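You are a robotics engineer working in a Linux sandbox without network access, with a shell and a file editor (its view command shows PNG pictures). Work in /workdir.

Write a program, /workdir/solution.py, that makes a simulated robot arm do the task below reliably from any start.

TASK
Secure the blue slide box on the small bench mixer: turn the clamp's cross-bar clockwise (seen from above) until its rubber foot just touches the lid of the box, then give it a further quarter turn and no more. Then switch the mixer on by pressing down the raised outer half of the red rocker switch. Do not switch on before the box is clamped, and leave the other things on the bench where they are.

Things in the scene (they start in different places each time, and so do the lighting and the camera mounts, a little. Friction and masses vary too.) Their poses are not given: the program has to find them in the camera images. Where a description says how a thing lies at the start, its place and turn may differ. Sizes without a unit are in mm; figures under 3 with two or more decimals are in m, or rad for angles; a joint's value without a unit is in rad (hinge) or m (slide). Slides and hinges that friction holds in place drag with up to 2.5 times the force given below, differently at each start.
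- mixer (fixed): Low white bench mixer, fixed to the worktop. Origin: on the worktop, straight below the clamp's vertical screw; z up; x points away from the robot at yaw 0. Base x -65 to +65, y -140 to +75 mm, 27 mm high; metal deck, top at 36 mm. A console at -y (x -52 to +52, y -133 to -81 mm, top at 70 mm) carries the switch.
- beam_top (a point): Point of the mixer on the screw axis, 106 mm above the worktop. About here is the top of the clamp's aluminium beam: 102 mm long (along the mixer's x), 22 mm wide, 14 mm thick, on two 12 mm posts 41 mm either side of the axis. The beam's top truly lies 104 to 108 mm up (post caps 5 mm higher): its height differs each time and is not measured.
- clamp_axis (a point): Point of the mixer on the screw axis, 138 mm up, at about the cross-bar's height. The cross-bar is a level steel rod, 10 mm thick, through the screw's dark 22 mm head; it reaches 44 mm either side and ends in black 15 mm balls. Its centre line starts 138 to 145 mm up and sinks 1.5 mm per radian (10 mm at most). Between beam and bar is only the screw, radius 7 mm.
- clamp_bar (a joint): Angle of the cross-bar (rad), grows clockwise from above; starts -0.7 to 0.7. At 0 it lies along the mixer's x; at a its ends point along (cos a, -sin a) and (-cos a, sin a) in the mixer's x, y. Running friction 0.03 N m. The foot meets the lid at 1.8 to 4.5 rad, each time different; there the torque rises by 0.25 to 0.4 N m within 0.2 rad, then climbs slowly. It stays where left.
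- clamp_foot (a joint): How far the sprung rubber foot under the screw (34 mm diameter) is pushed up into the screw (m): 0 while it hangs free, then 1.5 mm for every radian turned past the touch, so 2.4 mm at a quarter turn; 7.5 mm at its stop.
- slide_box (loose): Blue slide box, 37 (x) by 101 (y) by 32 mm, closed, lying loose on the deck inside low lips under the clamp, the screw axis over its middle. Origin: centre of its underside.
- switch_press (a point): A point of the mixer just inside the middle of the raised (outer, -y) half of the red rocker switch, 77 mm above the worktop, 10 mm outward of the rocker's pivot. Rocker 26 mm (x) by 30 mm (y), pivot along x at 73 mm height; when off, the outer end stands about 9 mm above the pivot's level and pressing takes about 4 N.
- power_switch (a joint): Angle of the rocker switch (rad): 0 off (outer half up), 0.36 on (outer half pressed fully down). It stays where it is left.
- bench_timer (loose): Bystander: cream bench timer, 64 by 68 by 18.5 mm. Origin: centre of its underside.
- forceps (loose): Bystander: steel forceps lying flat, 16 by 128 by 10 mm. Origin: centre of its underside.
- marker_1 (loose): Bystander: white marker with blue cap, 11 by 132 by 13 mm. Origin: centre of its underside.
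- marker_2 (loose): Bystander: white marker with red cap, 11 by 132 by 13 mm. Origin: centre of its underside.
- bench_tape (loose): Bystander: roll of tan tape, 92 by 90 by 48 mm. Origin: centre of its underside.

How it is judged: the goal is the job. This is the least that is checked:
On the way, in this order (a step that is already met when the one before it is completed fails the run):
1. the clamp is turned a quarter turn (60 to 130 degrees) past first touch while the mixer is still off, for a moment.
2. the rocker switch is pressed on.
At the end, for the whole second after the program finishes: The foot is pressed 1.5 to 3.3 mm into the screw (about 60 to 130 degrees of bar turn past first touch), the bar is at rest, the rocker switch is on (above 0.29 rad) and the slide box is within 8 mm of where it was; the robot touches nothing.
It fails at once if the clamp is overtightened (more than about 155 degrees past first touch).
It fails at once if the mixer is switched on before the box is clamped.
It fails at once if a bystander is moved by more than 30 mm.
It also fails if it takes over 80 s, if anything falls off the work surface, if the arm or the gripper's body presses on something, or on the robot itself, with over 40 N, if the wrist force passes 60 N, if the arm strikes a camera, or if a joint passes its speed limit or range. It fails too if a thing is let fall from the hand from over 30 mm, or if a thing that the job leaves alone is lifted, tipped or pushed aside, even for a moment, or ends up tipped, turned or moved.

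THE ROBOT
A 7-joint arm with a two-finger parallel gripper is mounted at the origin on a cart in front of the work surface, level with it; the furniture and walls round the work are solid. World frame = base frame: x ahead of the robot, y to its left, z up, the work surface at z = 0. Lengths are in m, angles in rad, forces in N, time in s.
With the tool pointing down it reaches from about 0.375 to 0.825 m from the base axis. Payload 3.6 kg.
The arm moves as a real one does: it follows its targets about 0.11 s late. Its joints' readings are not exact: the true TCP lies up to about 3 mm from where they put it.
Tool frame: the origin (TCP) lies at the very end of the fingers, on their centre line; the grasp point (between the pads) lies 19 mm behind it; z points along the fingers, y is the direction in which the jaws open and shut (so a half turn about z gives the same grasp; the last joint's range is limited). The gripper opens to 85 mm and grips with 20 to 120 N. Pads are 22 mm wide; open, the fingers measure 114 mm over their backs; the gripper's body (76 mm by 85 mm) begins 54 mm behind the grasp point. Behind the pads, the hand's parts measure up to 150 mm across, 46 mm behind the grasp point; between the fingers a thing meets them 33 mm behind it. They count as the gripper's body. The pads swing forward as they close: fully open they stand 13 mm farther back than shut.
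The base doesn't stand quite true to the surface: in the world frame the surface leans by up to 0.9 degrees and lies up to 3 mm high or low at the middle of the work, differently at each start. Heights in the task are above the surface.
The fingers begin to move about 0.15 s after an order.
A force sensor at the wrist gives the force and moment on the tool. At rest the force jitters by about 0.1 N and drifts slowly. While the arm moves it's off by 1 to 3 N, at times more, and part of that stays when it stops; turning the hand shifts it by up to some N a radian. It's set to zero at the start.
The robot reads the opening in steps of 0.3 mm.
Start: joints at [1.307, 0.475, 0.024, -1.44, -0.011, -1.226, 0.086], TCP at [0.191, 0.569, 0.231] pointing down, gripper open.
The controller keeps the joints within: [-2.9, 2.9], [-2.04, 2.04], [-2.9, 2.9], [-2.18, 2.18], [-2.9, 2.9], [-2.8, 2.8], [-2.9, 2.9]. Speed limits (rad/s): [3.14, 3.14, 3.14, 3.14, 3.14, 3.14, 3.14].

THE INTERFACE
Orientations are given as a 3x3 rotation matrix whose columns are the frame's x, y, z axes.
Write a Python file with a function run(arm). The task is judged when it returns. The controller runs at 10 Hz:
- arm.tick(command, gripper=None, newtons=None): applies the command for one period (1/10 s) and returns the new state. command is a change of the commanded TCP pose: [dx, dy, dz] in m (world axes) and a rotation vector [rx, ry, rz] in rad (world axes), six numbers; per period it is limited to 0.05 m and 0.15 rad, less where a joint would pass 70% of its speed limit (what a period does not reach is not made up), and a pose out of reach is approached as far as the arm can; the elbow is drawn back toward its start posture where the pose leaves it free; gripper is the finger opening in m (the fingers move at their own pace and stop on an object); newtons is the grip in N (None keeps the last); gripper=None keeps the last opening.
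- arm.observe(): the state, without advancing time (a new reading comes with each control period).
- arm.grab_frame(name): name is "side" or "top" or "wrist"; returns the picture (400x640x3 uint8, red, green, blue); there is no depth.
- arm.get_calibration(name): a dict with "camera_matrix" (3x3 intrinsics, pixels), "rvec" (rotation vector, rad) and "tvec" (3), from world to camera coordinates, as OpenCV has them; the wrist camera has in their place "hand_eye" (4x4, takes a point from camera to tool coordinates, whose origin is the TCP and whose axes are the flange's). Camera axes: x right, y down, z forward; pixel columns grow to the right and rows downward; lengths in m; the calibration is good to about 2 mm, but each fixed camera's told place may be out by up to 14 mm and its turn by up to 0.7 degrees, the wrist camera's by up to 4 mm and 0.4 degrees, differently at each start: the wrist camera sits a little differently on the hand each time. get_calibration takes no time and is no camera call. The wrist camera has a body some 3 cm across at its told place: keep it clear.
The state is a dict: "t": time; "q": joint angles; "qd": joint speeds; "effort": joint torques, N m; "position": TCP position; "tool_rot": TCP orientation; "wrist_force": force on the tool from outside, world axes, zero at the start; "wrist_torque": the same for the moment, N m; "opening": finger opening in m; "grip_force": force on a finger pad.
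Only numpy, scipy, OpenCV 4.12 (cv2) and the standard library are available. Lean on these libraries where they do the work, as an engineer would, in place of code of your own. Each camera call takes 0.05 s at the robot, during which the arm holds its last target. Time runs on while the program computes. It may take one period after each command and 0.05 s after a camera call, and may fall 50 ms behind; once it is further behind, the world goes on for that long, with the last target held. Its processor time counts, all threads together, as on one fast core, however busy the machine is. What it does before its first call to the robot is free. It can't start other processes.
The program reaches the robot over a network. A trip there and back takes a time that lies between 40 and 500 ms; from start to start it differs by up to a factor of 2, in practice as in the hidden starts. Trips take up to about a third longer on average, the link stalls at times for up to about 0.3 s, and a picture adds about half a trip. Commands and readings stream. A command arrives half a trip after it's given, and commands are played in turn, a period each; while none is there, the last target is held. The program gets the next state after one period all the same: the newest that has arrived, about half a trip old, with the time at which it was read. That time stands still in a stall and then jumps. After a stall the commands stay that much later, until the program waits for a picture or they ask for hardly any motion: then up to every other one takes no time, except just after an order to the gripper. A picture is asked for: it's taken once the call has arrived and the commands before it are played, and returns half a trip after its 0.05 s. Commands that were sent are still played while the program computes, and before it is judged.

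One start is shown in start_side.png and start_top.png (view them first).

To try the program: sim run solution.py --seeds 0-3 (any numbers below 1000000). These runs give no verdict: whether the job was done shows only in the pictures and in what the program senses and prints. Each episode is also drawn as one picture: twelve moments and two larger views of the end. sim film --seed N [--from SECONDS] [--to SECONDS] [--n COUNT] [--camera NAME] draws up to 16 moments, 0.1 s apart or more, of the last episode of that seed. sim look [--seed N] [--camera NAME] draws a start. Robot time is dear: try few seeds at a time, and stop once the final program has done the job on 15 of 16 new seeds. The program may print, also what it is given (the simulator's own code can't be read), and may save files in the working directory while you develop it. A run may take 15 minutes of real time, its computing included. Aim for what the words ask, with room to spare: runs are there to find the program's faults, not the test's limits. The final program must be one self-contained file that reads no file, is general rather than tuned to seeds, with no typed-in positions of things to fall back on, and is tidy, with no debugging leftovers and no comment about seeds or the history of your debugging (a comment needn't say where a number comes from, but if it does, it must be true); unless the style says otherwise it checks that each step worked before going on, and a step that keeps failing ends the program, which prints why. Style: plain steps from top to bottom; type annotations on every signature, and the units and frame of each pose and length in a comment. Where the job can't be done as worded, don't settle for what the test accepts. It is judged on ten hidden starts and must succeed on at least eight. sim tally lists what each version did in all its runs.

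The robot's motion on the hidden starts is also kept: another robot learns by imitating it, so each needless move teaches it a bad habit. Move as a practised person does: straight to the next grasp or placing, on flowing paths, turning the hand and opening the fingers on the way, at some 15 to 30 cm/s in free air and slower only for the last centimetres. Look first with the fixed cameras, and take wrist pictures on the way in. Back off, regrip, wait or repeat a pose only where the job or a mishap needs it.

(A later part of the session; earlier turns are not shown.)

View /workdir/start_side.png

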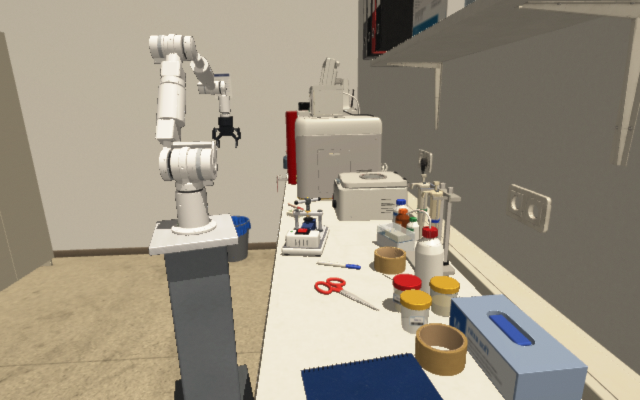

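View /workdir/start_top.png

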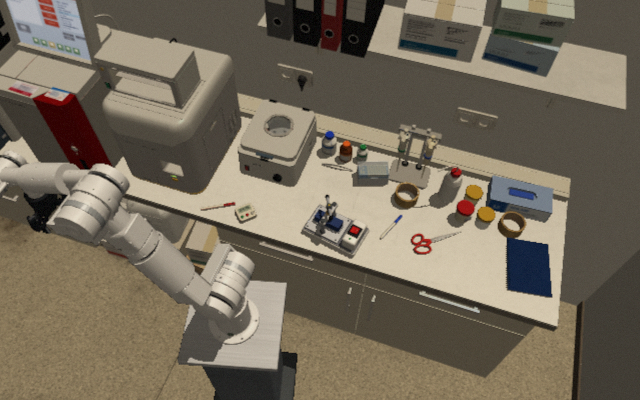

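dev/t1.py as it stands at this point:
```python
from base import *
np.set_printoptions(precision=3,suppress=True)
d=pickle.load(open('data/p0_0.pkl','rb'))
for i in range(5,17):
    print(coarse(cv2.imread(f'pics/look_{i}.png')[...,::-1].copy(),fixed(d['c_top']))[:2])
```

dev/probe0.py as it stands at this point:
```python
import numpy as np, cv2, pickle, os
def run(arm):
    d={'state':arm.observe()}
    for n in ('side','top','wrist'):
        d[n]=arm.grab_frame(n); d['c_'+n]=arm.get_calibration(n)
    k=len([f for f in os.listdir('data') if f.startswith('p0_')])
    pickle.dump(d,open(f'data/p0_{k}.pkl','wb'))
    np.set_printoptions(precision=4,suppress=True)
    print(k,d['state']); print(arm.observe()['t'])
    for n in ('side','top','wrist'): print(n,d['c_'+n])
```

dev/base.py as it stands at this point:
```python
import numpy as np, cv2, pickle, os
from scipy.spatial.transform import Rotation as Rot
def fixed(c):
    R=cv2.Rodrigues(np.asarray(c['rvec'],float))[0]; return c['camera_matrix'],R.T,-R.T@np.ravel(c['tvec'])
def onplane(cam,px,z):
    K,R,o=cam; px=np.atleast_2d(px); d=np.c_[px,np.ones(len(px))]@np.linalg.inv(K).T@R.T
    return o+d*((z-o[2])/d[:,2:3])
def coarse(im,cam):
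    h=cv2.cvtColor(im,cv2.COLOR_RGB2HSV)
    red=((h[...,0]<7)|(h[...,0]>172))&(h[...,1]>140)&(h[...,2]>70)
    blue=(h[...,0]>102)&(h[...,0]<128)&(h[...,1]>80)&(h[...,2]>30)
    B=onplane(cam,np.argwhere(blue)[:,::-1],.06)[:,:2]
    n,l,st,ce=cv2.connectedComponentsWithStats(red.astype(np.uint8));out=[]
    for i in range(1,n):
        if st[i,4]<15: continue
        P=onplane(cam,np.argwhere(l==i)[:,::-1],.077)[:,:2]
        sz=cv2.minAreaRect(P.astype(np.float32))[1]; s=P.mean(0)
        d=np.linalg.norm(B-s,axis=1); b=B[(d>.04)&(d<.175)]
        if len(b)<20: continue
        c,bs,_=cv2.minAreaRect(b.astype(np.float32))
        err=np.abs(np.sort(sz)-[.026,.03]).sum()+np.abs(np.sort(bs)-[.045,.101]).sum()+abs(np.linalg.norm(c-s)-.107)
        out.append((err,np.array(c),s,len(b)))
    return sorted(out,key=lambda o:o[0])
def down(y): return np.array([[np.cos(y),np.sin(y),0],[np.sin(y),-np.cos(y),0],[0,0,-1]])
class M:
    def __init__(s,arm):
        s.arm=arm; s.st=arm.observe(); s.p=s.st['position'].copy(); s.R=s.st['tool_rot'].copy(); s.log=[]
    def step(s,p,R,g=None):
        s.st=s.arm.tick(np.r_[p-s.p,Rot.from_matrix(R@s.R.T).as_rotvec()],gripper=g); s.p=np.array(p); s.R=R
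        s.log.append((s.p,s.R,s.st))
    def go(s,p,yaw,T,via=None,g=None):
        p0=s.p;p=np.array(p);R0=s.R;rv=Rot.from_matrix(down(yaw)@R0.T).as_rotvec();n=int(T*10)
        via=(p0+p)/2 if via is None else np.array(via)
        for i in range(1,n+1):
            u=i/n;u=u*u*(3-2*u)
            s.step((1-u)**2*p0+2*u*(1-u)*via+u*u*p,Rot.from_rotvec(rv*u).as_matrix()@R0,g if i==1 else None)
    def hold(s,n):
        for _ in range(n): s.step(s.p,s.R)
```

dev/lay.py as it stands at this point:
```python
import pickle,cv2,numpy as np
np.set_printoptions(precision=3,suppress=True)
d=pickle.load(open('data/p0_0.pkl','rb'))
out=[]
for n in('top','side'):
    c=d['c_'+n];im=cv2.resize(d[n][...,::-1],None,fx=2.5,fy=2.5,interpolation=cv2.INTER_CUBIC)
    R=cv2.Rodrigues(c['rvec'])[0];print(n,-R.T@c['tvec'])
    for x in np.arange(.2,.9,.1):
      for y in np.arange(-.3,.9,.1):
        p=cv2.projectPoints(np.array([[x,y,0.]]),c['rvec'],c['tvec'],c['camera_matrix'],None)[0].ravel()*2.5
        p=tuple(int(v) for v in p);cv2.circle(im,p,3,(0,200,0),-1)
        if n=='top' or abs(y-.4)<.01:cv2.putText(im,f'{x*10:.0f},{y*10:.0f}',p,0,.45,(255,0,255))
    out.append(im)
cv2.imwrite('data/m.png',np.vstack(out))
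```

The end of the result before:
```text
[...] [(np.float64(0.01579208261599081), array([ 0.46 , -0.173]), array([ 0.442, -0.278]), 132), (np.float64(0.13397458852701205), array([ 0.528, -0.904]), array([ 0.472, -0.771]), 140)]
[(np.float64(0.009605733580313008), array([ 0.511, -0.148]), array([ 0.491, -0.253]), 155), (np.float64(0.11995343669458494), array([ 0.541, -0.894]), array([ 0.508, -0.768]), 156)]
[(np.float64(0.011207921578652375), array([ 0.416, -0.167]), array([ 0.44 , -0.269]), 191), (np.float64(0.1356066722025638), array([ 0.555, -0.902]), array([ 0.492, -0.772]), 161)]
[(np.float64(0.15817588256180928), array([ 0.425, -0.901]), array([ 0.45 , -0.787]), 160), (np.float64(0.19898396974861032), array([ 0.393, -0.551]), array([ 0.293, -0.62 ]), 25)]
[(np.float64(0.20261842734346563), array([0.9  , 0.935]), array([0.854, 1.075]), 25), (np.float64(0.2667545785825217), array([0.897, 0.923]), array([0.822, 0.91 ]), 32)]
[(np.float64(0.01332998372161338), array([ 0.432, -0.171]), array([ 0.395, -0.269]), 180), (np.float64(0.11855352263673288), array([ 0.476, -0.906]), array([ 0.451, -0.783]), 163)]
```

```bash
cd /workdir; ls dev data; python3 - <<'E'
for f in ('dev/base.py','dev/probe1.py'):
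    s=open(f).read()
    s=s.replace("""        if len(b)<20: continue
""","""        if len(b)<20: continue
        t=np.radians(np.arange(0,360,3));u=np.c_[np.cos(t),np.sin(t)];v=np.c_[-u[:,1],u[:,0]]
        ins=(abs((b-s)@u.T-.107)<.062)&(abs((b-s)@v.T)<.034); b=b[ins[:,ins.sum(0).argmax()]]
        if len(b)<20: continue
""")
    open(f,'w').write(s)
E
python3 dev/t1.py; sim run dev/probe1.py --seeds 0; python3 -c "
import pickle,cv2,numpy as np
d=pickle.load(open('data/p1_0.pkl','rb'))
ims=[cv2.resize(p[0][...,::-1],None,fx=1.5,fy=1.5,interpolation=cv2.INTER_CUBIC) for p in d['pics']]
cv2.imwrite('data/m.png',np.vstack([np.hstack(ims[:2]),np.hstack(ims[2:])]))
for p in d['pics']: print(p[1]['t'],p[1]['position']-p[2])
"
```

View /workdir/data/m.png

```text
data:
m.png
p0_0.pkl

dev:
base.py
lay.py
probe0.py
probe1.py
t1.py
[(np.float64(0.014949400306414892), array([ 0.462, -0.258]), array([ 0.413, -0.35 ]), 191), (np.float64(0.11965036579879818), array([ 0.484, -0.919]), array([ 0.458, -0.794]), 160)]
[(np.float64(0.012890006560828112), array([ 0.459, -0.221]), array([ 0.492, -0.324]), 197), (np.float64(0.12716028219141384), array([ 0.539, -0.905]), array([ 0.508, -0.78 ]), 145)]
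[(np.float64(0.016039110046923735), array([ 0.503, -0.328]), array([ 0.44 , -0.409]), 163), (np.float64(0.1274078639083466), array([ 0.53 , -0.905]), array([ 0.498, -0.78 ]), 153)]
[(np.float64(0.010273208344481973), array([ 0.492, -0.228]), array([ 0.536, -0.325]), 194), (np.float64(0.11690345991224582), array([ 0.504, -0.911]), array([ 0.477, -0.788]), 159)]
[(np.float64(0.00866399734160873), array([ 0.498, -0.282]), array([ 0.478, -0.386]), 209), (np.float64(0.10937936320241196), array([ 0.598, -0.899]), array([ 0.638, -0.75 ]), 104)]
[(np.float64(0.012279601335921268), array([ 0.496, -0.181]), array([ 0.487, -0.286]), 157), (np.float64(0.10612501107405431), array([ 0.591, -0.898]), array([ 0.631, -0.749]), 87)]
[(np.float64(0.01579208261599081), array([ 0.46 , -0.173]), array([ 0.442, -0.278]), 132), (np.float64(0.11900159663661841), array([ 0.496, -0.899]), array([ 0.472, -0.771]), 136)]
[(np.float64(0.009605733580313008), array([ 0.511, -0.148]), array([ 0.491, -0.253]), 155), (np.float64(0.12178319386434511), array([ 0.541, -0.893]), array([ 0.508, -0.768]), 155)]
[(np.float64(0.011207921578652375), array([ 0.416, -0.167]), array([ 0.44 , -0.269]), 191), (np.float64(0.14806795638792025), array([ 0.53 , -0.898]), array([ 0.492, -0.772]), 147)]
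[(np.float64(0.013662554066193999), array([ 0.443, -0.297]), array([ 0.463, -0.401]), 205), (np.float64(0.116890673673429), array([ 0.471, -0.909]), array([ 0.45 , -0.787]), 158)]
[(np.float64(0.02024112458074315), array([ 0.418, -0.303]), array([ 0.409, -0.409]), 100), (np.float64(0.12183757387957861), array([ 0.526, -0.88 ]), array([ 0.49 , -0.757]), 147)]
[(np.float64(0.01332998372161338), array([ 0.432, -0.171]), array([ 0.395, -0.269]), 180), (np.float64(0.11855352263673288), array([ 0.476, -0.906]), array([ 0.451, -0.783]), 163)]
seed 0: ran (11.89 s)
  peaks (forces smoothed over 0.04 s; joint_speed as a share of its limit): {'wrist_N': 0.95, 'joint_speed': 0.39}
  printed:
    [ 0.46041229 -0.2555773 ] [ 0.41264736 -0.34953043] -0.47033793193427065
seed 0 drawn, picture: /workdir/pics/film_2_0.png
1 run
5.0833 [0.00290126 0.00012621 0.00240377]
6.4083 [ 0.00041127 -0.00103223  0.0005808 ]
8.9667 [ 0.00122013 -0.00090977  0.00196092]
10.3333 [ 0.00221539 -0.00074783  0.00356153]
```

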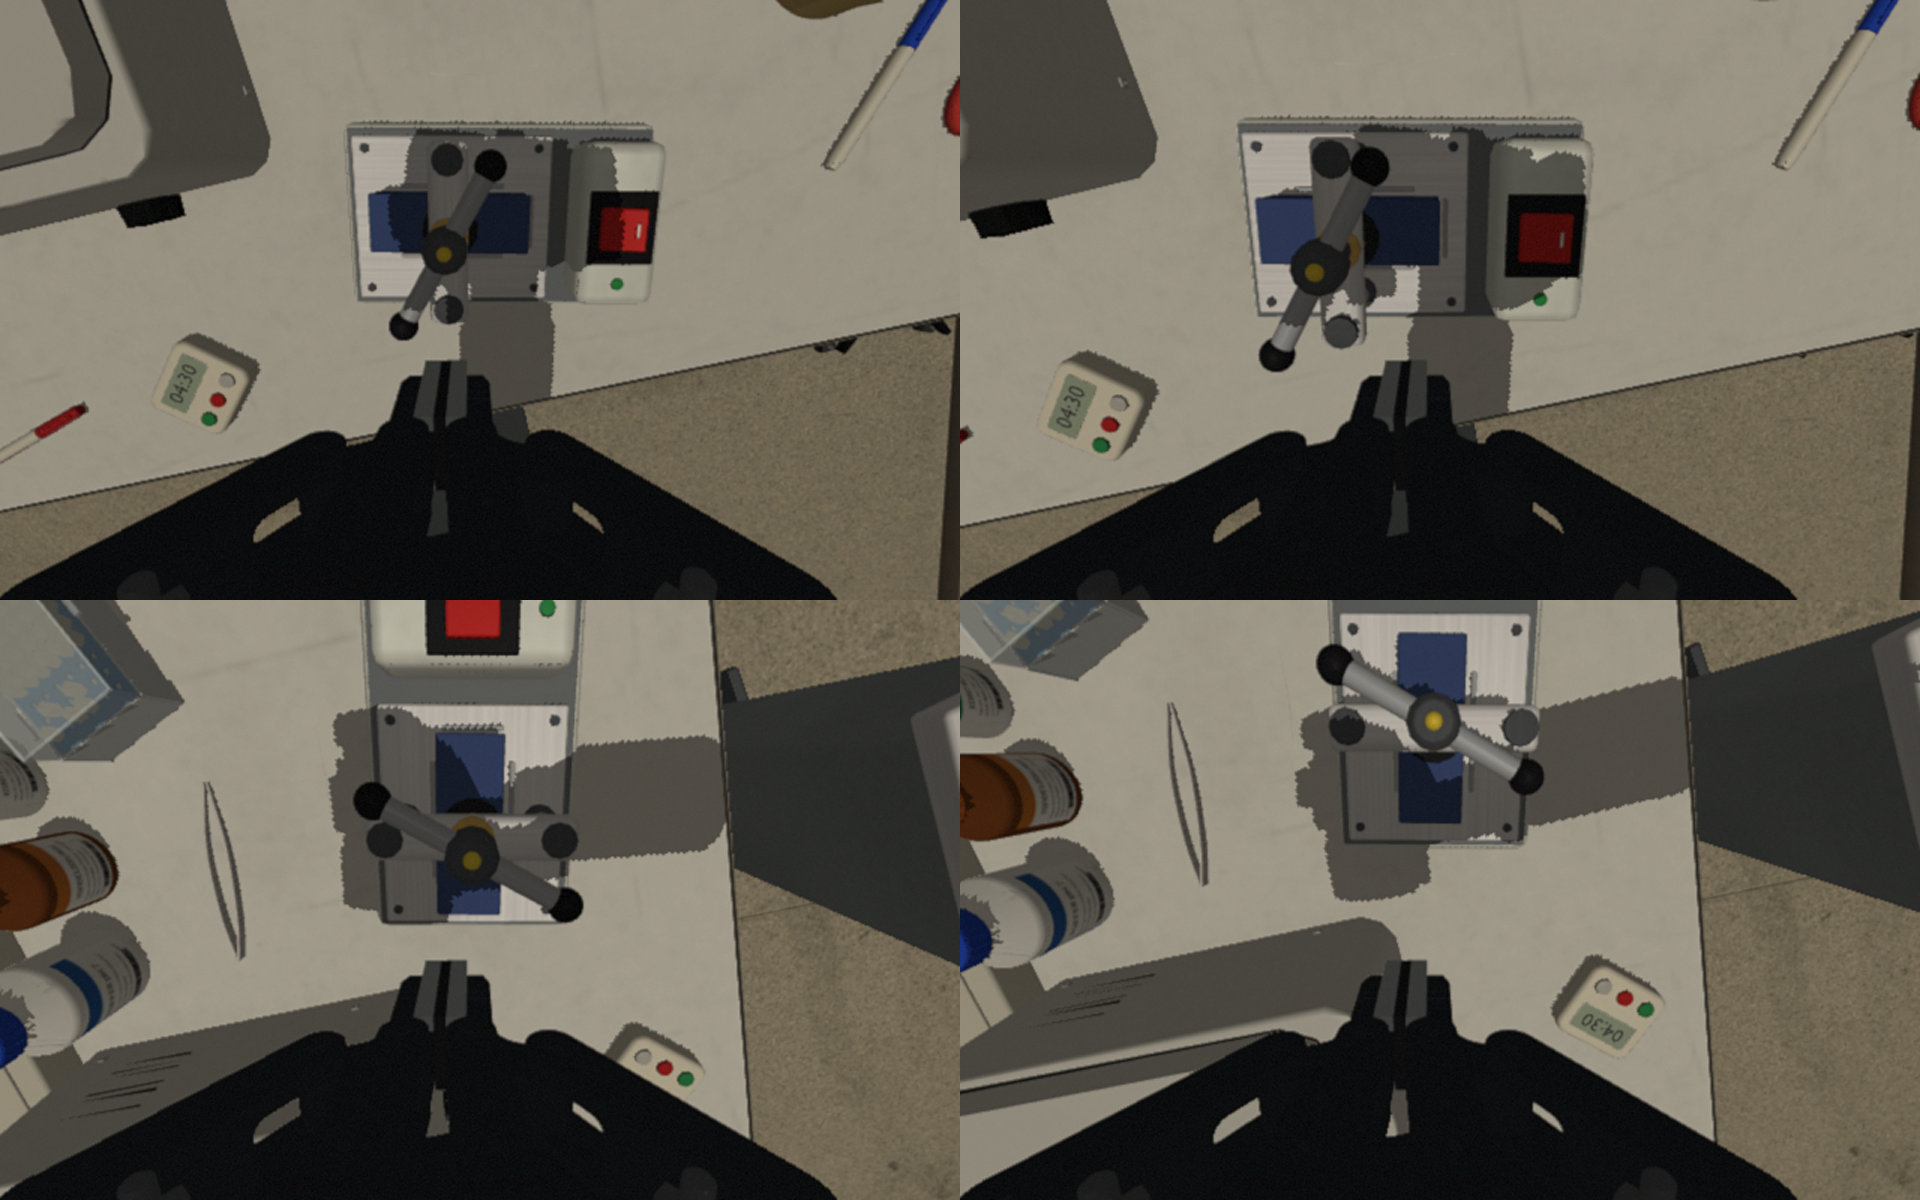

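```bash
cd /workdir; cat > dev/t2.py <<'E'
from base import *
np.set_printoptions(precision=2,suppress=True,linewidth=160)
d=pickle.load(open('data/p1_0.pkl','rb'));K=d['cal']['camera_matrix'];H=d['cal']['hand_eye']
for p,R,s in d['log'][::2]: print(f"{s['t']:.2f}",p*1e3,(s['position']-p)*1e3,np.degrees(Rot.from_matrix(s['tool_rot']@R.T).as_rotvec()),s['wrist_force'],s['wrist_torque'],s['opening'],round(s['q'][3],2))
feat={'y':[(444,254),(355,273),(472,260),(474,121)],'b1':[(490,165),(409,166),(372,200),(375,64)],'b2':[(403,326),(317,355),(566,305),(566,177)],'r':[(625,229),(587,238)]}
cams=[]
for im,s,_,_ in d['pics']: cams.append((K,s['tool_rot']@H[:3,:3],s['position']+s['tool_rot']@H[:3,3]))
X={}
for k,v in feat.items():
    A=np.zeros((3,3));b=np.zeros(3);L=[]
    for (K,R,o),px in zip(cams,v):
        r=R@np.linalg.inv(K)@np.r_[(np.array(px)+.5)/1.5-.5,1];r/=np.linalg.norm(r);P=np.eye(3)-np.outer(r,r);A+=P;b+=P@o;L.append((P,o))
    X[k]=x=np.linalg.solve(A,b);print(k,x*1e3,[round(1e3*np.linalg.norm(P@(x-o)),2) for P,o in L])
print(np.linalg.norm(X['b1']-X['b2']))
im=d['pics'][3][0];S=8
c=cv2.resize((255*(im[225:325,240:360,::-1]/255)**.5).astype(np.uint8),None,fx=S,fy=S,interpolation=cv2.INTER_NEAREST)
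Hi=np.linalg.inv(H)
for x in(-.011,.011):
  for y in (-.0145,-.0075,0,.0075,.0145):
    for z in (0,-.019,-.0375):
        q=K@(Hi@[x,y,z,1])[:3];q=(q[:2]/q[2]-[240,225]+.5)*S;cv2.circle(c,tuple(int(v) for v in q),3,(0,0,255) if x>0 else (0,255,0),-1)
im=d['pics'][1][0]
e=cv2.resize(im[70:270,180:420,::-1],None,fx=4,fy=4,interpolation=cv2.INTER_NEAREST)
cv2.imwrite('data/m.png',np.hstack([c,e]))
print(im[238:250,278:316:2,1]); print(im[110,255:290:2].T, im[182,222:256:2].T)
E
python3 dev/t2.py
```

View /workdir/data/m.png

```text
0.21 [191.28 568.5  228.83] [-0.53  1.11  0.02] [ 0.   -0.    0.14] [-0.02  0.02  0.06] [-0.02  0.   -0.01] 0.0855 -1.44
0.41 [195.53 560.15 228.85] [-3.88  8.47  1.06] [ 0.06 -0.12  1.01] [-0.48  0.2   0.47] [ 0.02  0.   -0.01] 0.073188 -1.44
0.61 [203.54 544.15 228.89] [-7.68 13.72  2.04] [ 0.07 -0.16  1.84] [-0.63  0.48  0.13] [ 0.01 -0.01  0.01] 0.044118000000000004 -1.47
0.80 [214.75 521.2  228.93] [-9.15 18.99  2.49] [ 0.08 -0.15  2.48] [-0.47  0.15 -0.62] [-0.    0.    0.01] 0.013680000000000001 -1.5
1.01 [228.53 491.97 228.95] [-12.42  27.29   2.51] [ 0.11 -0.14  3.5 ] [ 0.63  0.53 -0.44] [-0.    0.01  0.02] 0.0 -1.54
1.20 [244.27 457.14 228.92] [-14.87  34.01   2.66] [ 0.08 -0.14  4.36] [ 1.11  1.14 -0.48] [ 0.01 -0.01  0.01] 0.0 -1.6
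1.40 [261.35 417.39 228.84] [-16.1   38.94   2.76] [ 0.07 -0.15  4.95] [ 0.41  1.55 -0.63] [ 0.02 -0.01  0.02] 0.0 -1.65
1.61 [279.16 373.38 228.68] [-16.08  41.55   2.94] [ 0.06 -0.16  5.22] [0.58 1.63 0.94] [-0.   -0.01 -0.01] 0.0 -1.72
1.81 [297.15 325.85 228.43] [-16.23  44.99   3.05] [ 0.05 -0.16  5.61] [ 0.23  0.63 -0.94] [-0.01 -0.03 -0.01] 0.0 -1.78
2.01 [314.85 275.52 228.08] [-15.89  47.68   3.05] [ 0.02 -0.15  5.89] [ 1.69 -0.9   0.12] [ 0.   -0.04 -0.  ] 0.0 -1.83
2.21 [331.83 223.16 227.62] [-15.16  49.67   3.1 ] [ 0.   -0.15  6.04] [-0.84 -0.73  0.18] [-0.01 -0.03 -0.03] 0.0 -1.88
2.41 [347.73 169.57 227.06] [-14.16  50.92   3.22] [-0.   -0.15  6.1 ] [ 2.17 -0.57 -0.37] [-0.02 -0.03 -0.03] 0.0 -1.91
2.61 [362.3  115.59 226.4 ] [-12.95  51.38   3.31] [-0.01 -0.15  6.1 ] [ 0.99 -1.21 -0.58] [-0.02 -0.03 -0.02] 0.0 -1.94
2.80 [375.34  62.11 225.66] [-12.17  53.3    3.69] [ 0.02 -0.18  6.27] [ 2.42 -0.85 -1.56] [-0.05 -0.04 -0.02] 0.0 -1.94
3.01 [386.75  10.03 224.85] [-13.1   48.95   3.24] [0.08 0.01 5.75] [-0.45 -3.1   0.29] [-0.05 -0.04 -0.01] 0.0 -1.94
3.21 [396.5  -39.69 224.01] [-12.22  47.19   3.24] [0.1  0.08 5.43] [ 0.87 -2.32  0.  ] [-0.05 -0.04 -0.03] 0.0 -1.92
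3.41 [404.61 -86.07 223.16] [-10.12  44.46   3.32] [ 0.1  -0.04  4.99] [ 0.4  -2.16  0.62] [-0.04 -0.05 -0.03] 0.0 -1.89
3.60 [ 411.16 -128.12  222.35] [-8.99 42.44  3.42] [ 0.09 -0.05  4.67] [ 0.61 -1.46 -1.37] [-0.06 -0.06 -0.02] 0.0 -1.86
3.81 [ 416.27 -164.8   221.59] [-7.93 34.31  3.66] [ 0.03 -0.07  3.64] [ 1.95 -2.36 -0.58] [-0.08 -0.04 -0.04] 0.0 -1.82
4.01 [ 420.06 -195.1   220.95] [-6.87 28.16  3.68] [ 0.01 -0.07  2.89] [ 1.32 -1.2  -0.15] [-0.09 -0.05 -0.03] 0.0 -1.78
4.21 [ 422.69 -217.97  220.44] [-5.92 20.97  3.63] [-0.01 -0.07  2.04] [ 2.15 -2.62  0.51] [-0.08 -0.03 -0.02] 0.0 -1.74
4.41 [ 424.24 -232.42  220.11] [-5.26 12.27  3.51] [-0.01 -0.07  1.07] [ 0.55 -1.46  0.19] [-0.1  -0.02 -0.02] 0.0 -1.71
4.61 [ 424.76 -237.45  220.  ] [-2.55  2.34  2.97] [-0.02 -0.15 -0.05] [ 1.54 -2.03  0.1 ] [-0.09 -0.07 -0.04] 0.0 -1.69
4.81 [ 424.76 -237.45  220.  ] [-0.26 -1.15  1.94] [-0.06 -0.   -0.3 ] [ 1.   -2.59 -0.21] [-0.07 -0.04 -0.03] 0.0 -1.69
5.18 [ 424.76 -237.45  220.  ] [3.19 1.61 2.47] [-0.14 -0.06  0.21] [ 1.39 -2.49 -0.26] [-0.06 -0.05 -0.02] 0.0 -1.69
5.38 [ 422.63 -241.63  214.53] [3.57 3.75 7.22] [-0.13 -0.07 -0.01] [ 1.38 -1.9   0.2 ] [-0.06 -0.04 -0.02] 0.0 -1.7
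5.58 [ 417.96 -250.82  202.5 ] [ 4.78  6.57 13.2 ] [-0.14 -0.21 -0.18] [ 1.06 -2.14  0.48] [-0.08 -0.04 -0.02] 0.0 -1.71
5.78 [ 413.28 -260.01  190.47] [ 4.34  6.21 13.49] [-0.14 -0.22 -0.22] [ 1.57 -3.2   0.52] [-0.07 -0.03 -0.01] 0.0 -1.73
5.97 [ 411.16 -264.19  185.  ] [2.28 2.29 7.44] [-0.12 -0.1  -0.23] [ 1.58 -2.73  0.3 ] [-0.09 -0.04 -0.04] 0.0 -1.74
6.18 [ 411.16 -264.19  185.  ] [ 0.03 -1.92  2.46] [-0.11 -0.03 -0.3 ] [ 1.14 -2.35  0.25] [-0.09 -0.04 -0.03] 0.0 -1.75
6.52 [ 411.16 -264.19  185.  ] [ 1.14 -0.08  1.13] [-0.08  0.09 -0.06] [ 0.82 -2.67 -0.18] [-0.09 -0.03 -0.03] 0.0 -1.76
6.72 [ 413.05 -262.95  185.  ] [-0.51 -1.37  2.03] [-0.11 -0.01  2.04] [ 1.33 -2.52  0.23] [-0.09 -0.01 -0.03] 0.0 -1.76
6.92 [ 418.17 -259.59  185.  ] [-4.8  -3.91  2.06] [-0.1  -0.02  5.18] [ 0.5  -2.47  0.53] [-0.07 -0.04 -0.03] 0.0 -1.76
7.12 [ 425.71 -254.63  185.  ] [-7.89 -6.09  3.14] [-0.2  -0.12  7.68] [ 0.7  -2.06  0.61] [-0.07 -0.03 -0.03] 0.0 -1.75
7.32 [ 434.88 -248.61  185.  ] [-9.17 -6.98  3.25] [-0.2  -0.11  9.4 ] [ 1.35 -2.42  0.12] [-0.1  -0.02 -0.02] 0.0 -1.74
7.52 [ 444.85 -242.06  185.  ] [-9.56 -7.01  3.23] [-0.19 -0.07 10.34] [ 0.74 -3.13 -0.09] [-0.1  -0.01 -0.04] 0.0 -1.72
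7.72 [ 454.82 -235.5   185.  ] [-9.13 -6.31  3.2 ] [-0.16 -0.04 10.44] [ 0.14 -2.75 -0.29] [-0.13  0.   -0.02] 0.0 -1.7
7.92 [ 463.99 -229.48  185.  ] [-8.47 -5.9   3.17] [-0.14 -0.02  9.59] [-0.42 -1.61  1.01] [-0.13  0.01 -0.03] 0.0 -1.68
8.12 [ 471.53 -224.52  185.  ] [-7.15 -5.04  3.14] [-0.11  0.    7.89] [-0.86 -3.03  0.42] [-0.13  0.02 -0.03] 0.0 -1.66
8.32 [ 476.65 -221.16  185.  ] [-5.4  -3.9   3.14] [-0.09  0.02  5.52] [-0.88 -3.72  0.15] [-0.12  0.02 -0.02] 0.0 -1.64
8.52 [ 478.54 -219.92  185.  ] [-3.21 -2.99  3.39] [-0.1   0.    1.71] [-1.41 -3.07 -0.03] [-0.13  0.04 -0.04] 0.0 -1.63
8.72 [ 478.54 -219.92  185.  ] [-0.46 -0.4   2.26] [-0.02  0.12 -0.14] [-0.99 -3.39  0.37] [-0.11  0.04 -0.03] 0.0 -1.63
9.07 [ 478.54 -219.92  185.  ] [ 1.64 -1.19  2.53] [-0.1   0.12 -0.19] [-1.25 -3.57 -0.14] [-0.12  0.05 -0.03] 0.0 -1.63
9.27 [ 482.08 -212.96  187.34] [-1.83 -7.25  0.61] [-0.09  0.1  -0.22] [-0.71 -3.53 -0.02] [-0.12  0.04 -0.02] 0.0 -1.64
9.45 [ 489.87 -197.64  192.5 ] [ -6.97 -17.7   -2.25] [-0.11  0.04 -0.54] [-0.95 -3.43  0.28] [-0.14  0.05 -0.01] 0.0 -1.64
9.66 [ 497.66 -182.31  197.66] [ -8.86 -16.26  -3.7 ] [ 0.01  0.31 -0.39] [-0.33 -4.23  0.34] [-0.12  0.06 -0.03] 0.0 -1.64
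9.87 [ 501.2  -175.35  200.  ] [-2.37 -5.25 -0.25] [-0.04  0.18  0.07] [-1.23 -3.49 -0.14] [-0.12  0.02 -0.03] 0.0 -1.63
10.07 [ 501.2  -175.35  200.  ] [1.07 0.61 2.16] [-0.05  0.13  0.04] [-0.88 -2.88 -0.2 ] [-0.09  0.04 -0.03] 0.0 -1.62
10.43 [ 501.2  -175.35  200.  ] [ 1.97 -1.04  3.48] [-0.1   0.01 -0.15] [-0.74 -3.4  -0.02] [-0.09  0.04 -0.04] 0.0 -1.63
y [ 455.13 -247.47  157.07] [np.float64(0.18), np.float64(1.42), np.float64(0.53), np.float64(0.86)]
b1 [ 479.92 -283.73  147.04] [np.float64(0.41), np.float64(1.1), np.float64(0.2), np.float64(0.5)]
b2 [ 430.65 -211.05  146.98] [np.float64(0.19), np.float64(1.36), np.float64(0.37), np.float64(0.98)]
r [ 406.2  -341.37   81.29] [np.float64(0.71), np.float64(0.71)]
0.08780146332506801
[[150 150 149 149 148 149 151 150 149 151 148  74  76  73  76  73  74  73  74]
 [150 151 150 147 147 149 148 147 148 149 116  62  70  71  70  70  70  74  73]
 [150 149 149 100  97  96  97  98  91  89  58  36  60  59  57  58  61  72  73]
 [148 149 149  64  55  56  57  57  33  24  15  28  54  53  55  54  54  72  74]
 [148 149 147  58  52  53  53  55  24   6   7  30  55  53  53  55  55  73  73]
 [147 149 137  54  53  54  54  54  20   6   8  35  55  54  53  55  55  74  72]
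 [149 151 132  55  54  55  54  54  15  12   4  39  55  54  54  52  54  72  74]
 [148 149 115  54  55  55  56  55  13   6  11  39  54  54  54  54  55  73  74]
 [149 151 106  52  54  54  56  53   9  12  10  44  54  54  54  54  55  72  74]
 [149 150  91  53  55  55  55  54  11   7   7  48  56  54  54  54  55  71  73]
 [150 151  85  54  53  55  54  49   9   8  15  48  56  56  55  53  55  73  74]
 [149 149  76  53  54  54  55  45   9   6   7  49  54  54  53  54  56  63  65]]
[[26 25 35  8  6 11 10  8 10  9  7  9  6  6  6 17 82 85]
 [27 26 34 10  5  9 11  6  9  9  6  9  6  6  7 16 80 83]
 [26 25 33  9  6 10 11  9 10  8  6 10  4  6  8 16 75 78]] [[22 27 26 23 72 85 85 87 83 82 56 24 27 27 25 24 26]
 [23 27 25 24 62 72 72 73 70 68 49 24 28 27 25 23 25]
 [23 28 26 24 22 19 17 18 18 15 22 24 28 26 26 23 25]]
```

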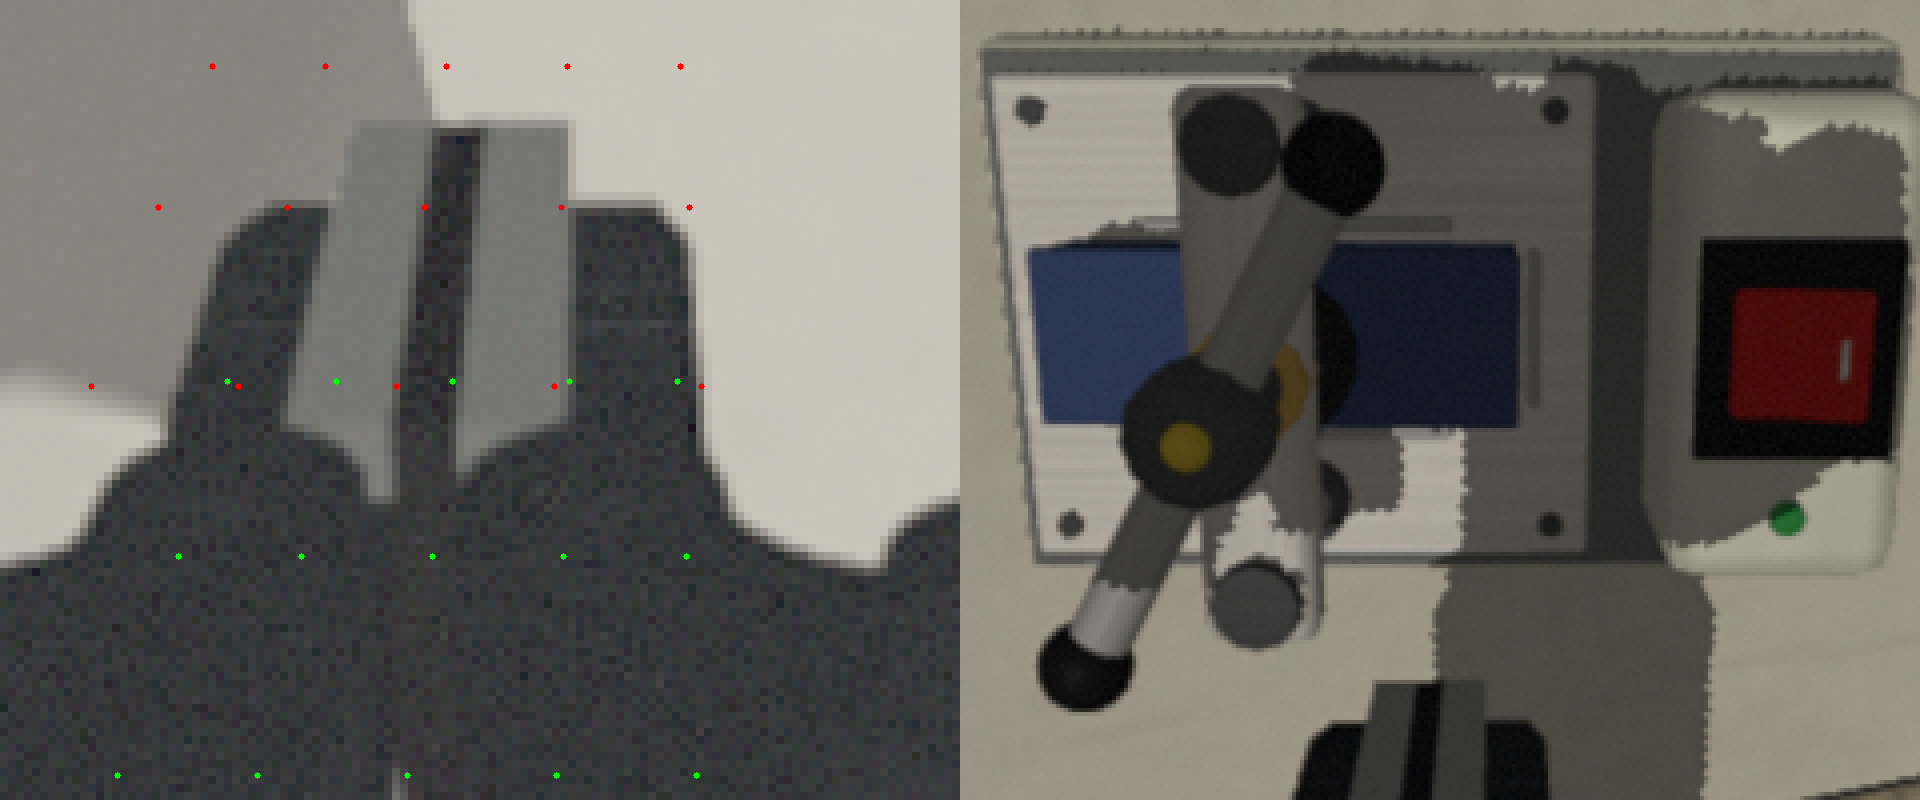

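```bash
cd /workdir; sed -i '/print(/d' dev/probe0.py; sed -i "s/k=len.*/k=int(d['top'].sum())/" dev/probe0.py; sim run dev/probe0.py --seeds 1-7 | grep ran; cat > dev/t3.py <<'E'
from base import *
import glob
np.set_printoptions(precision=2,suppress=True,linewidth=160)
out=[]
for f in sorted(glob.glob('data/p0_*')):
    d=pickle.load(open(f,'rb'));K=d['c_wrist']['camera_matrix'];H=d['c_wrist']['hand_eye'];Hi=np.linalg.inv(H)
    e,c,s,_=coarse(d['top'],fixed(d['c_top']))[0];yaw=np.arctan2(*(c-s)[::-1])-np.pi/2
    print(f,K[0,0],K[:2,2],H[:3,3]*1e3,d['state']['position']*1e3,d['state']['opening'],round(e,3),c,'delta',round(yaw-np.arctan2(c[1],c[0]),2))
    row=[]
    for x0 in(135,375):
        S=6;im=cv2.resize((255*(d['wrist'][235:315,x0:x0+80,::-1]/255)**.6).astype(np.uint8),None,fx=S,fy=S,interpolation=cv2.INTER_NEAREST)
        for x in(-.011,.011):
          for y in(-.04275,.04275):
            q=K@(Hi@[x,y,-.013,1])[:3];q=(q[:2]/q[2]-[x0,235]+.5)*S;cv2.circle(im,tuple(int(v) for v in q),3,(0,0,255),-1)
        row.append(im)
    out.append(np.hstack(row))
cv2.imwrite('data/m.png',np.vstack([np.hstack(out[i:i+2]) for i in(0,2,4,6)]))
d=pickle.load(open('data/p1_0.pkl','rb'))
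for p in d['pics']: s=p[1];print(s['q'],np.arctan2(s['position'][1],s['position'][0])-np.arctan2(s['tool_rot'][1,0],s['tool_rot'][0,0]))
E
python3 dev/t3.py
```

View /workdir/data/m.png

```text
seed 1: ran (1.74 s)
seed 2: ran (1.94 s)
seed 3: ran (1.72 s)
seed 4: ran (1.77 s)
seed 5: ran (1.93 s)
seed 6: ran (1.91 s)
seed 7: ran (1.87 s)
data/p0_0.pkl 312.8282972811166 [315.75 193.78] [  73.81   10.21 -142.95] [190.73 569.58 228.82] 0.0855 0.011 [ 0.46 -0.26] delta 0.03
data/p0_74805045.pkl 312.8282972811166 [315.75 193.78] [  73.81   10.21 -142.95] [187.11 570.46 230.9 ] 0.0855 0.014 [ 0.42 -0.19] delta 0.31
data/p0_75218080.pkl 312.8282972811166 [315.75 193.78] [  73.81   10.22 -142.95] [191.32 569.25 228.64] 0.0855 0.01 [ 0.5  -0.17] delta 0.09
data/p0_81581849.pkl 312.8282972811166 [315.75 193.78] [  73.81   10.21 -142.95] [186.62 568.43 229.62] 0.0855 0.013 [ 0.41 -0.22] delta 0.77
data/p0_85159402.pkl 312.8282972811166 [315.75 193.78] [  73.81   10.21 -142.95] [189.64 569.8  228.64] 0.0855 0.01 [ 0.48 -0.2 ] delta 0.26
data/p0_85539758.pkl 312.8282972811166 [315.75 193.78] [  73.81   10.21 -142.95] [190.89 567.81 227.44] 0.0855 0.011 [ 0.47 -0.24] delta 0.92
data/p0_88450936.pkl 312.8282972811166 [315.75 193.78] [  73.81   10.21 -142.95] [189.84 568.16 227.45] 0.0855 0.016 [ 0.49 -0.33] delta -0.1
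data/p0_88651013.pkl 312.8282972811166 [315.75 193.78] [  73.81   10.22 -142.95] [186.5  568.83 227.45] 0.0855 0.009 [ 0.48 -0.3 ] delta 0.33
[-0.11  0.37 -0.4  -1.69  0.15 -1.11 -0.08] -0.03699761325714235
[-0.26  0.38 -0.29 -1.76  0.12 -1.02 -0.12] -0.09879328087716571
[-0.09  0.47 -0.36 -1.63  0.18 -1.07  1.54] 1.6123889852083502
[-0.08  0.43 -0.24 -1.62  0.11 -1.1   1.7 ] 1.7058275056723986
```

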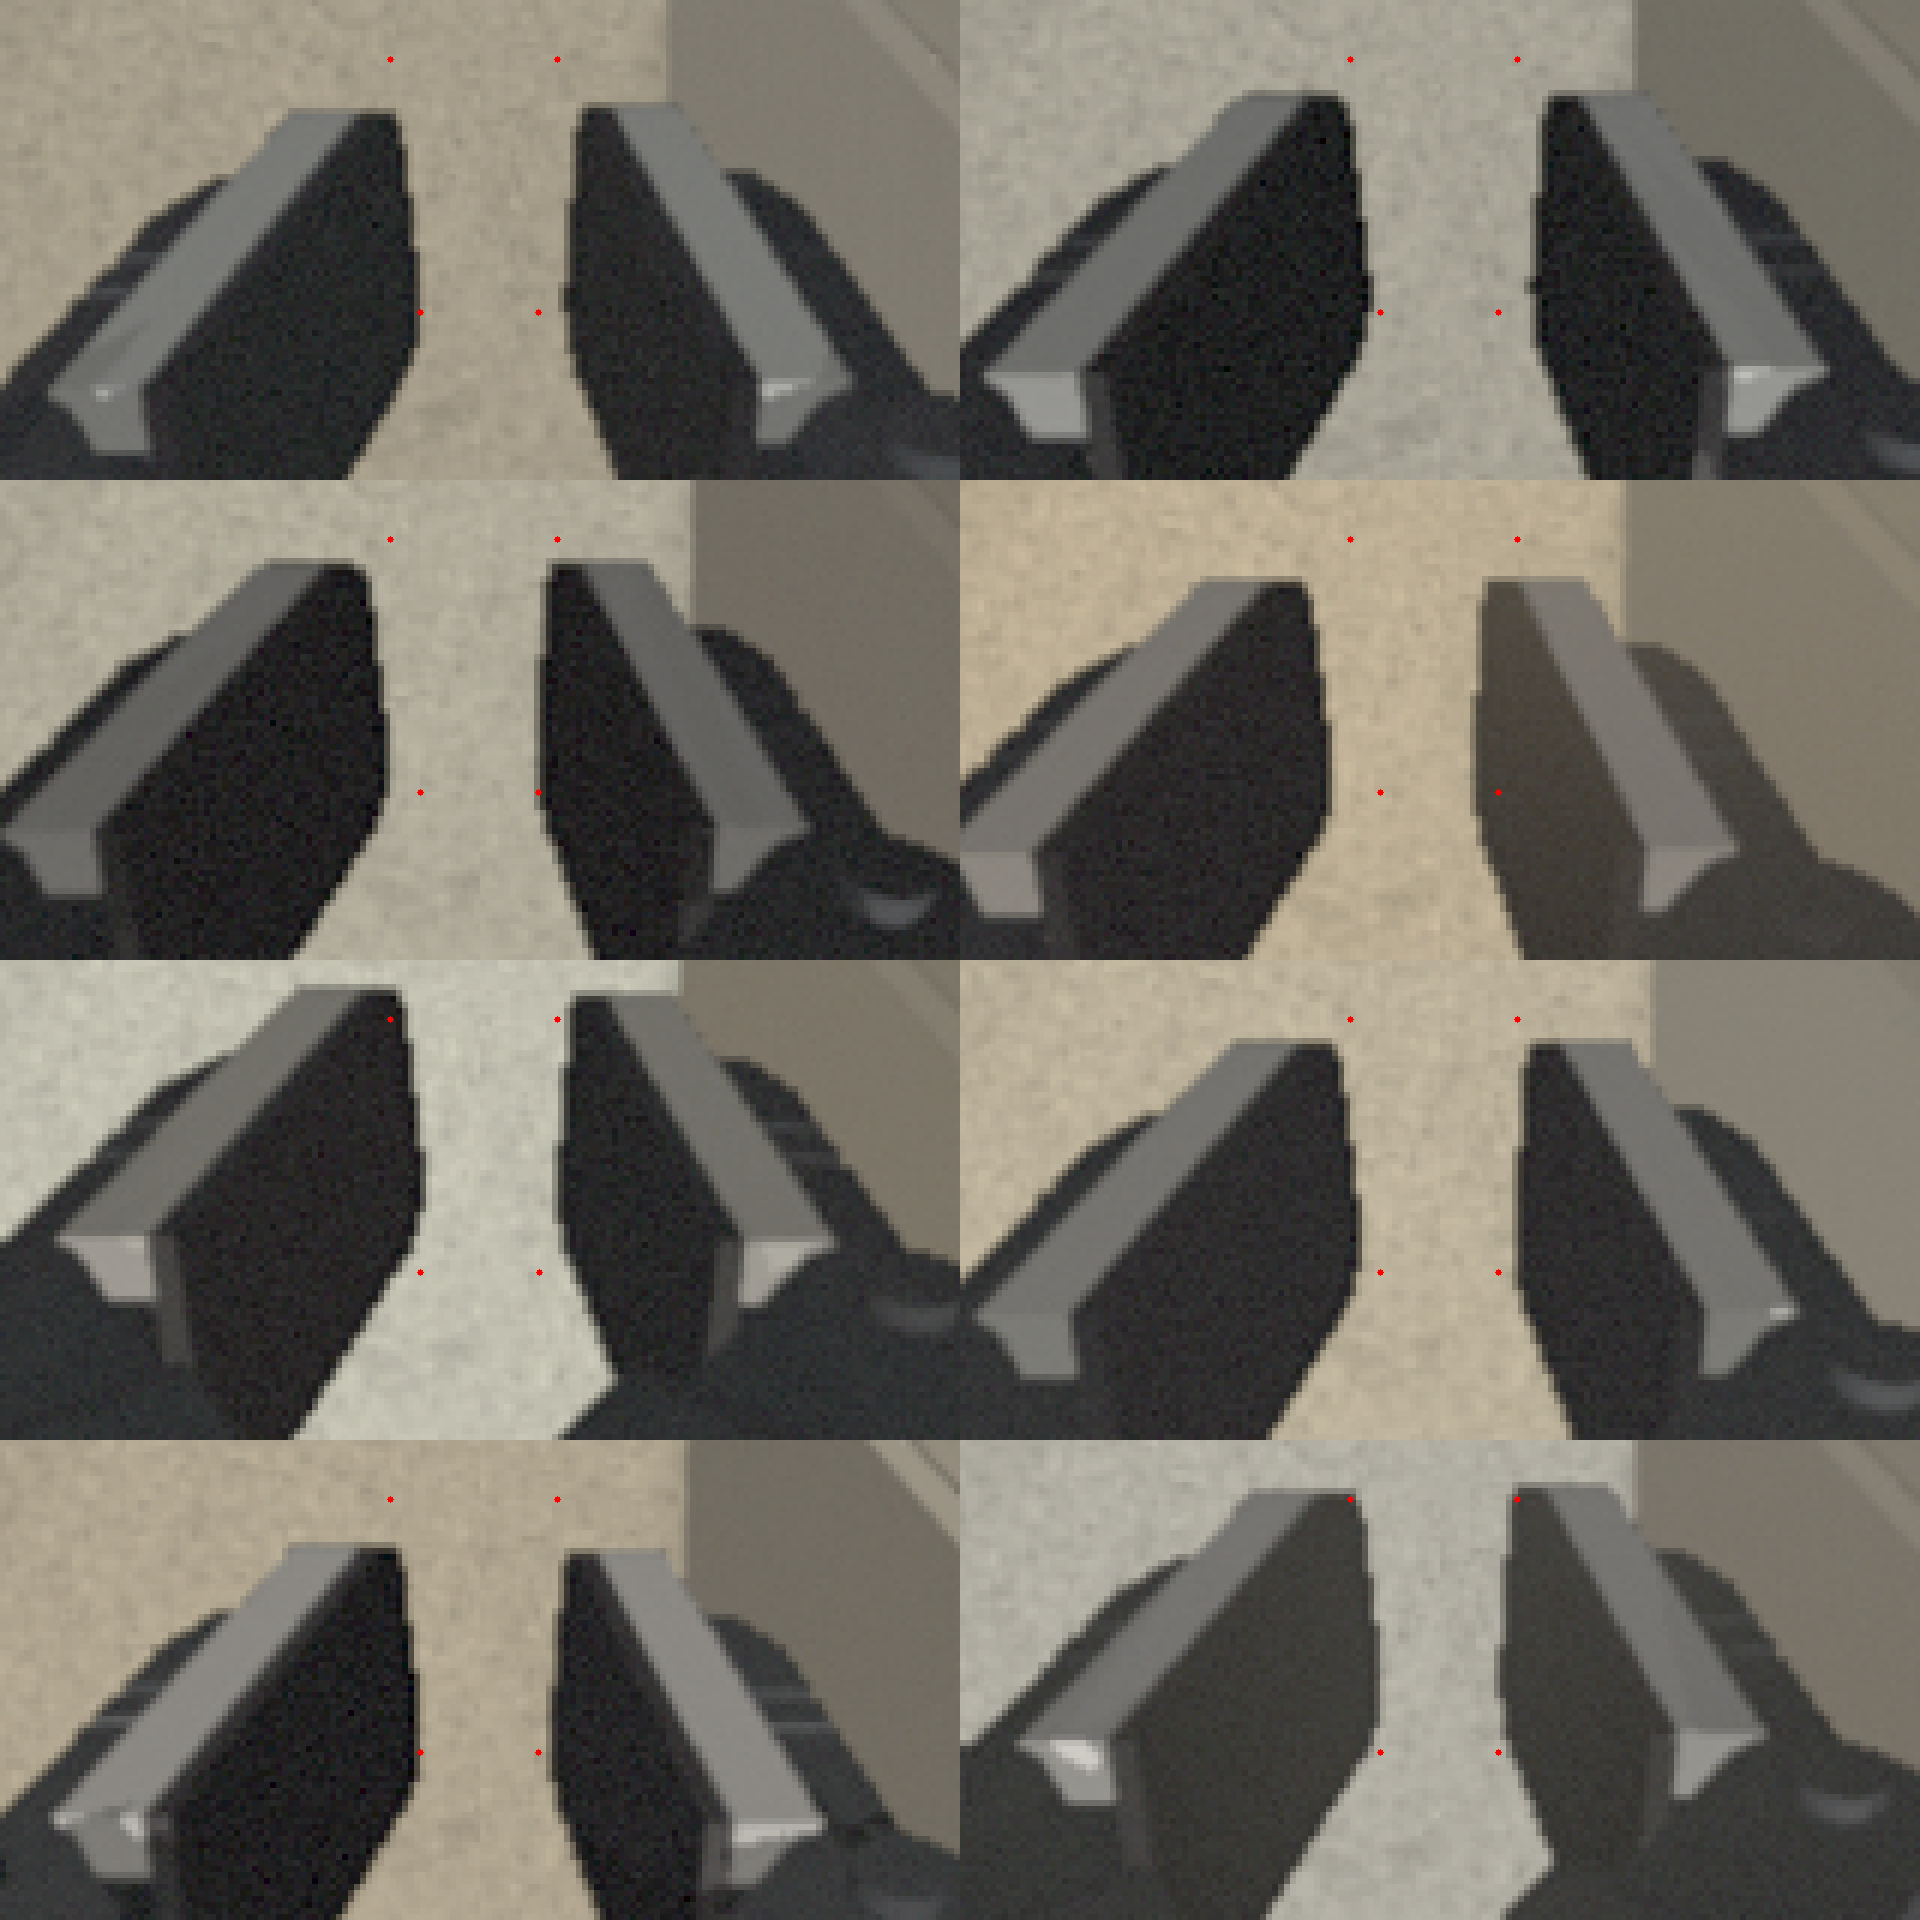

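```bash
cd /workdir; mkdir -p data/lw data/lt; for s in $(seq 100 139); do f=$(sim look --seed $s --camera wrist | awk '{print $2}'); mv $f data/lw/$s.png;  f=$(sim look --seed $s --camera top | awk '{print $2}'); mv $f data/lt/$s.png; done; cat > dev/t4.py <<'E'
from base import *
import glob
from scipy.ndimage import map_coordinates
np.set_printoptions(precision=2,suppress=True,linewidth=160)
d=pickle.load(open('data/p0_0.pkl','rb'));K=d['c_wrist']['camera_matrix'];H=d['c_wrist']['hand_eye']
def proj(P): q=(P-H[:3,3])@H[:3,:3]@K.T; return q[...,:2]/q[...,2:]
def edge(p):
    lv=(np.median(p[:5])+np.median(p[-5:]))/2; i=np.argmax(p<lv); return i-(lv-p[i])/(p[i-1]-p[i])
O=[]
for f in sorted(glob.glob('data/lw/*')):
    g=cv2.imread(f,0).astype(float);o=[]
    for sg in(-1,1):
        u,v=np.rint(proj(np.array([0,sg*.04275,-.013]))).astype(int)
        k=np.arange(-16,21);col=u+sg*(edge(g[v-3:v+4,u+sg*k].mean(0))-16)
        c=int(round(col+sg*6));row=v-42+edge(g[v-42:v+3,c-1:c+2].mean(1))
        cam=(K,H[:3,:3],H[:3,3]);o+=[onplane(cam,[col,v],-.013)[0,1],onplane(cam,[c,row],-.013)[0,0]]
    O.append([(o[1]+o[3])/2,(o[0]+o[2])/2,o[2]-o[0],o[1]-o[3]])
O=np.array(O)*1e3;print(O.T,O.mean(0),O.std(0))
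for f in sorted(glob.glob('data/lt/*')):
    r=coarse(cv2.imread(f)[...,::-1].copy(),fixed(d['c_top']));e,c,s,n=r[0];yaw=np.arctan2(*(c-s)[::-1])-np.pi/2
    print(f[-7:-4],round(e,3),round(r[1][0],3) if len(r)>1 else 0,c,n,round(yaw,2),round(yaw-np.arctan2(c[1],c[0]),2))
E
python3 dev/t4.py
```

```text
[[  6.92   7.37  12.91   8.18   7.18  10.14   9.71  10.39   7.88  10.4   13.99   8.44   9.91  13.35   9.38  13.1   13.4   12.87  10.91   4.78  10.91  11.66
    9.69  14.22   7.87   9.91   9.13   9.39  12.66   8.94   7.87  11.94   9.68  11.67  12.93  10.67  11.68  13.78  11.14   7.09]
 [ -0.47  -0.02  -0.45   1.76  -1.34   3.42   0.23   0.91  -0.47   3.52  -4.23   0.53   2.09   0.34  -0.04   0.01  -2.33   0.25  -1.45   0.62  -2.06   2.21
    0.55  -4.8    0.15   1.29  -1.63  -1.2    2.13  -1.7    3.43  -1.59   1.3   -0.26  -2.76  -1.37  -3.34   1.32  -5.08  -1.33]
 [ 86.16  86.82  83.37  85.82  86.34  86.4   86.9   85.14  84.31  86.34  79.38  86.22  86.56  86.02  84.35  83.38  85.21  83.73  85.12  86.93  84.96  86.88
   84.41  79.    85.    86.44  85.62  84.83  86.05  84.93  85.41  84.96  86.91  87.03  84.39  83.24  84.52  85.84  86.12  86.95]
 [  0.53  -0.55  -0.56  -0.03   0.02  -1.01  -0.07  -0.55   0.52   0.41 -14.79  -0.59  -0.55   0.47  -0.62  -0.05   0.41   0.4    0.45   0.48   0.48  -0.09
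   -0.16 -12.16  -0.5    0.51  -0.11  -0.58  -0.05   0.47  -0.5   -0.55  -0.05   0.03   0.32  -0.08  -0.07   0.34  -0.08   0.01]] [10.35 -0.3  85.2  -0.71] [2.27 2.06 1.75 2.97]
100 0.276 0 [0.94 0.93] 25 -1.37 -2.15
101 0.018 0.114 [ 0.5  -0.33] 174 -0.08 0.5
102 0.021 0.128 [ 0.43 -0.22] 119 0.14 0.6
103 0.011 0.116 [ 0.4  -0.17] 201 0.37 0.77
104 0.01 0.124 [ 0.52 -0.21] 202 -0.25 0.13
105 0.013 0.121 [ 0.5  -0.17] 190 0.06 0.39
106 0.011 0.124 [ 0.5  -0.23] 207 -0.2 0.23
107 0.011 0.108 [ 0.48 -0.31] 172 -0.22 0.36
108 0.01 0.114 [ 0.51 -0.22] 184 -0.12 0.29
109 0.011 0.111 [ 0.47 -0.18] 188 -0.1 0.27
110 0.013 0.126 [ 0.5  -0.22] 187 0.0 0.41
111 0.011 0.134 [ 0.44 -0.2 ] 215 -0.09 0.35
112 0.013 0.122 [ 0.46 -0.22] 172 -0.45 -0.01
113 0.018 0.124 [ 0.43 -0.36] 149 -0.23 0.46
114 0.016 0.107 [ 0.39 -0.24] 216 -0.01 0.54
115 0.011 0.107 [ 0.45 -0.24] 205 0.32 0.82
116 0.02 0.215 [ 0.4  -0.21] 119 0.21 0.69
117 0.011 0.12 [ 0.47 -0.23] 212 -0.45 0.01
118 0.008 0.114 [ 0.51 -0.15] 144 -0.2 0.09
119 0.011 0.116 [ 0.51 -0.18] 192 -0.18 0.16
120 0.013 0.108 [ 0.47 -0.34] 213 -0.27 0.36
121 0.023 0.126 [ 0.44 -0.23] 119 0.27 0.75
122 0.149 0.198 [ 0.33 -0.51] 21 -4.48 -3.48
123 0.014 0.121 [ 0.47 -0.22] 173 -0.47 -0.02
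124 0.015 0.116 [ 0.49 -0.2 ] 196 0.18 0.57
125 0.024 0.273 [ 0.53 -0.29] 32 -0.75 -0.24
126 0.013 0.118 [ 0.44 -0.12] 195 0.1 0.37
127 0.007 0.132 [ 0.4  -0.27] 155 -0.02 0.57
128 0.013 0.124 [ 0.44 -0.19] 193 -0.37 0.04
129 0.006 0.114 [ 0.45 -0.2 ] 160 0.45 0.87
130 0.007 0.13 [ 0.4  -0.32] 175 0.1 0.77
131 0.012 0.119 [ 0.49 -0.28] 142 -0.19 0.33
132 0.01 0.12 [ 0.49 -0.25] 185 0.29 0.76
133 0.028 0.119 [ 0.52 -0.22] 53 0.02 0.42
134 0.016 0.126 [ 0.5  -0.24] 140 0.21 0.65
135 0.11 0.131 [ 0.42 -0.32] 45 0.21 0.85
136 0.025 0.109 [ 0.4  -0.33] 98 0.01 0.69
137 0.012 0.118 [ 0.48 -0.28] 163 0.09 0.62
138 0.135 0.217 [ 0.5  -0.89] 49 -2.91 -1.85
139 0.015 0.114 [ 0.4  -0.28] 119 -0.74 -0.14
```

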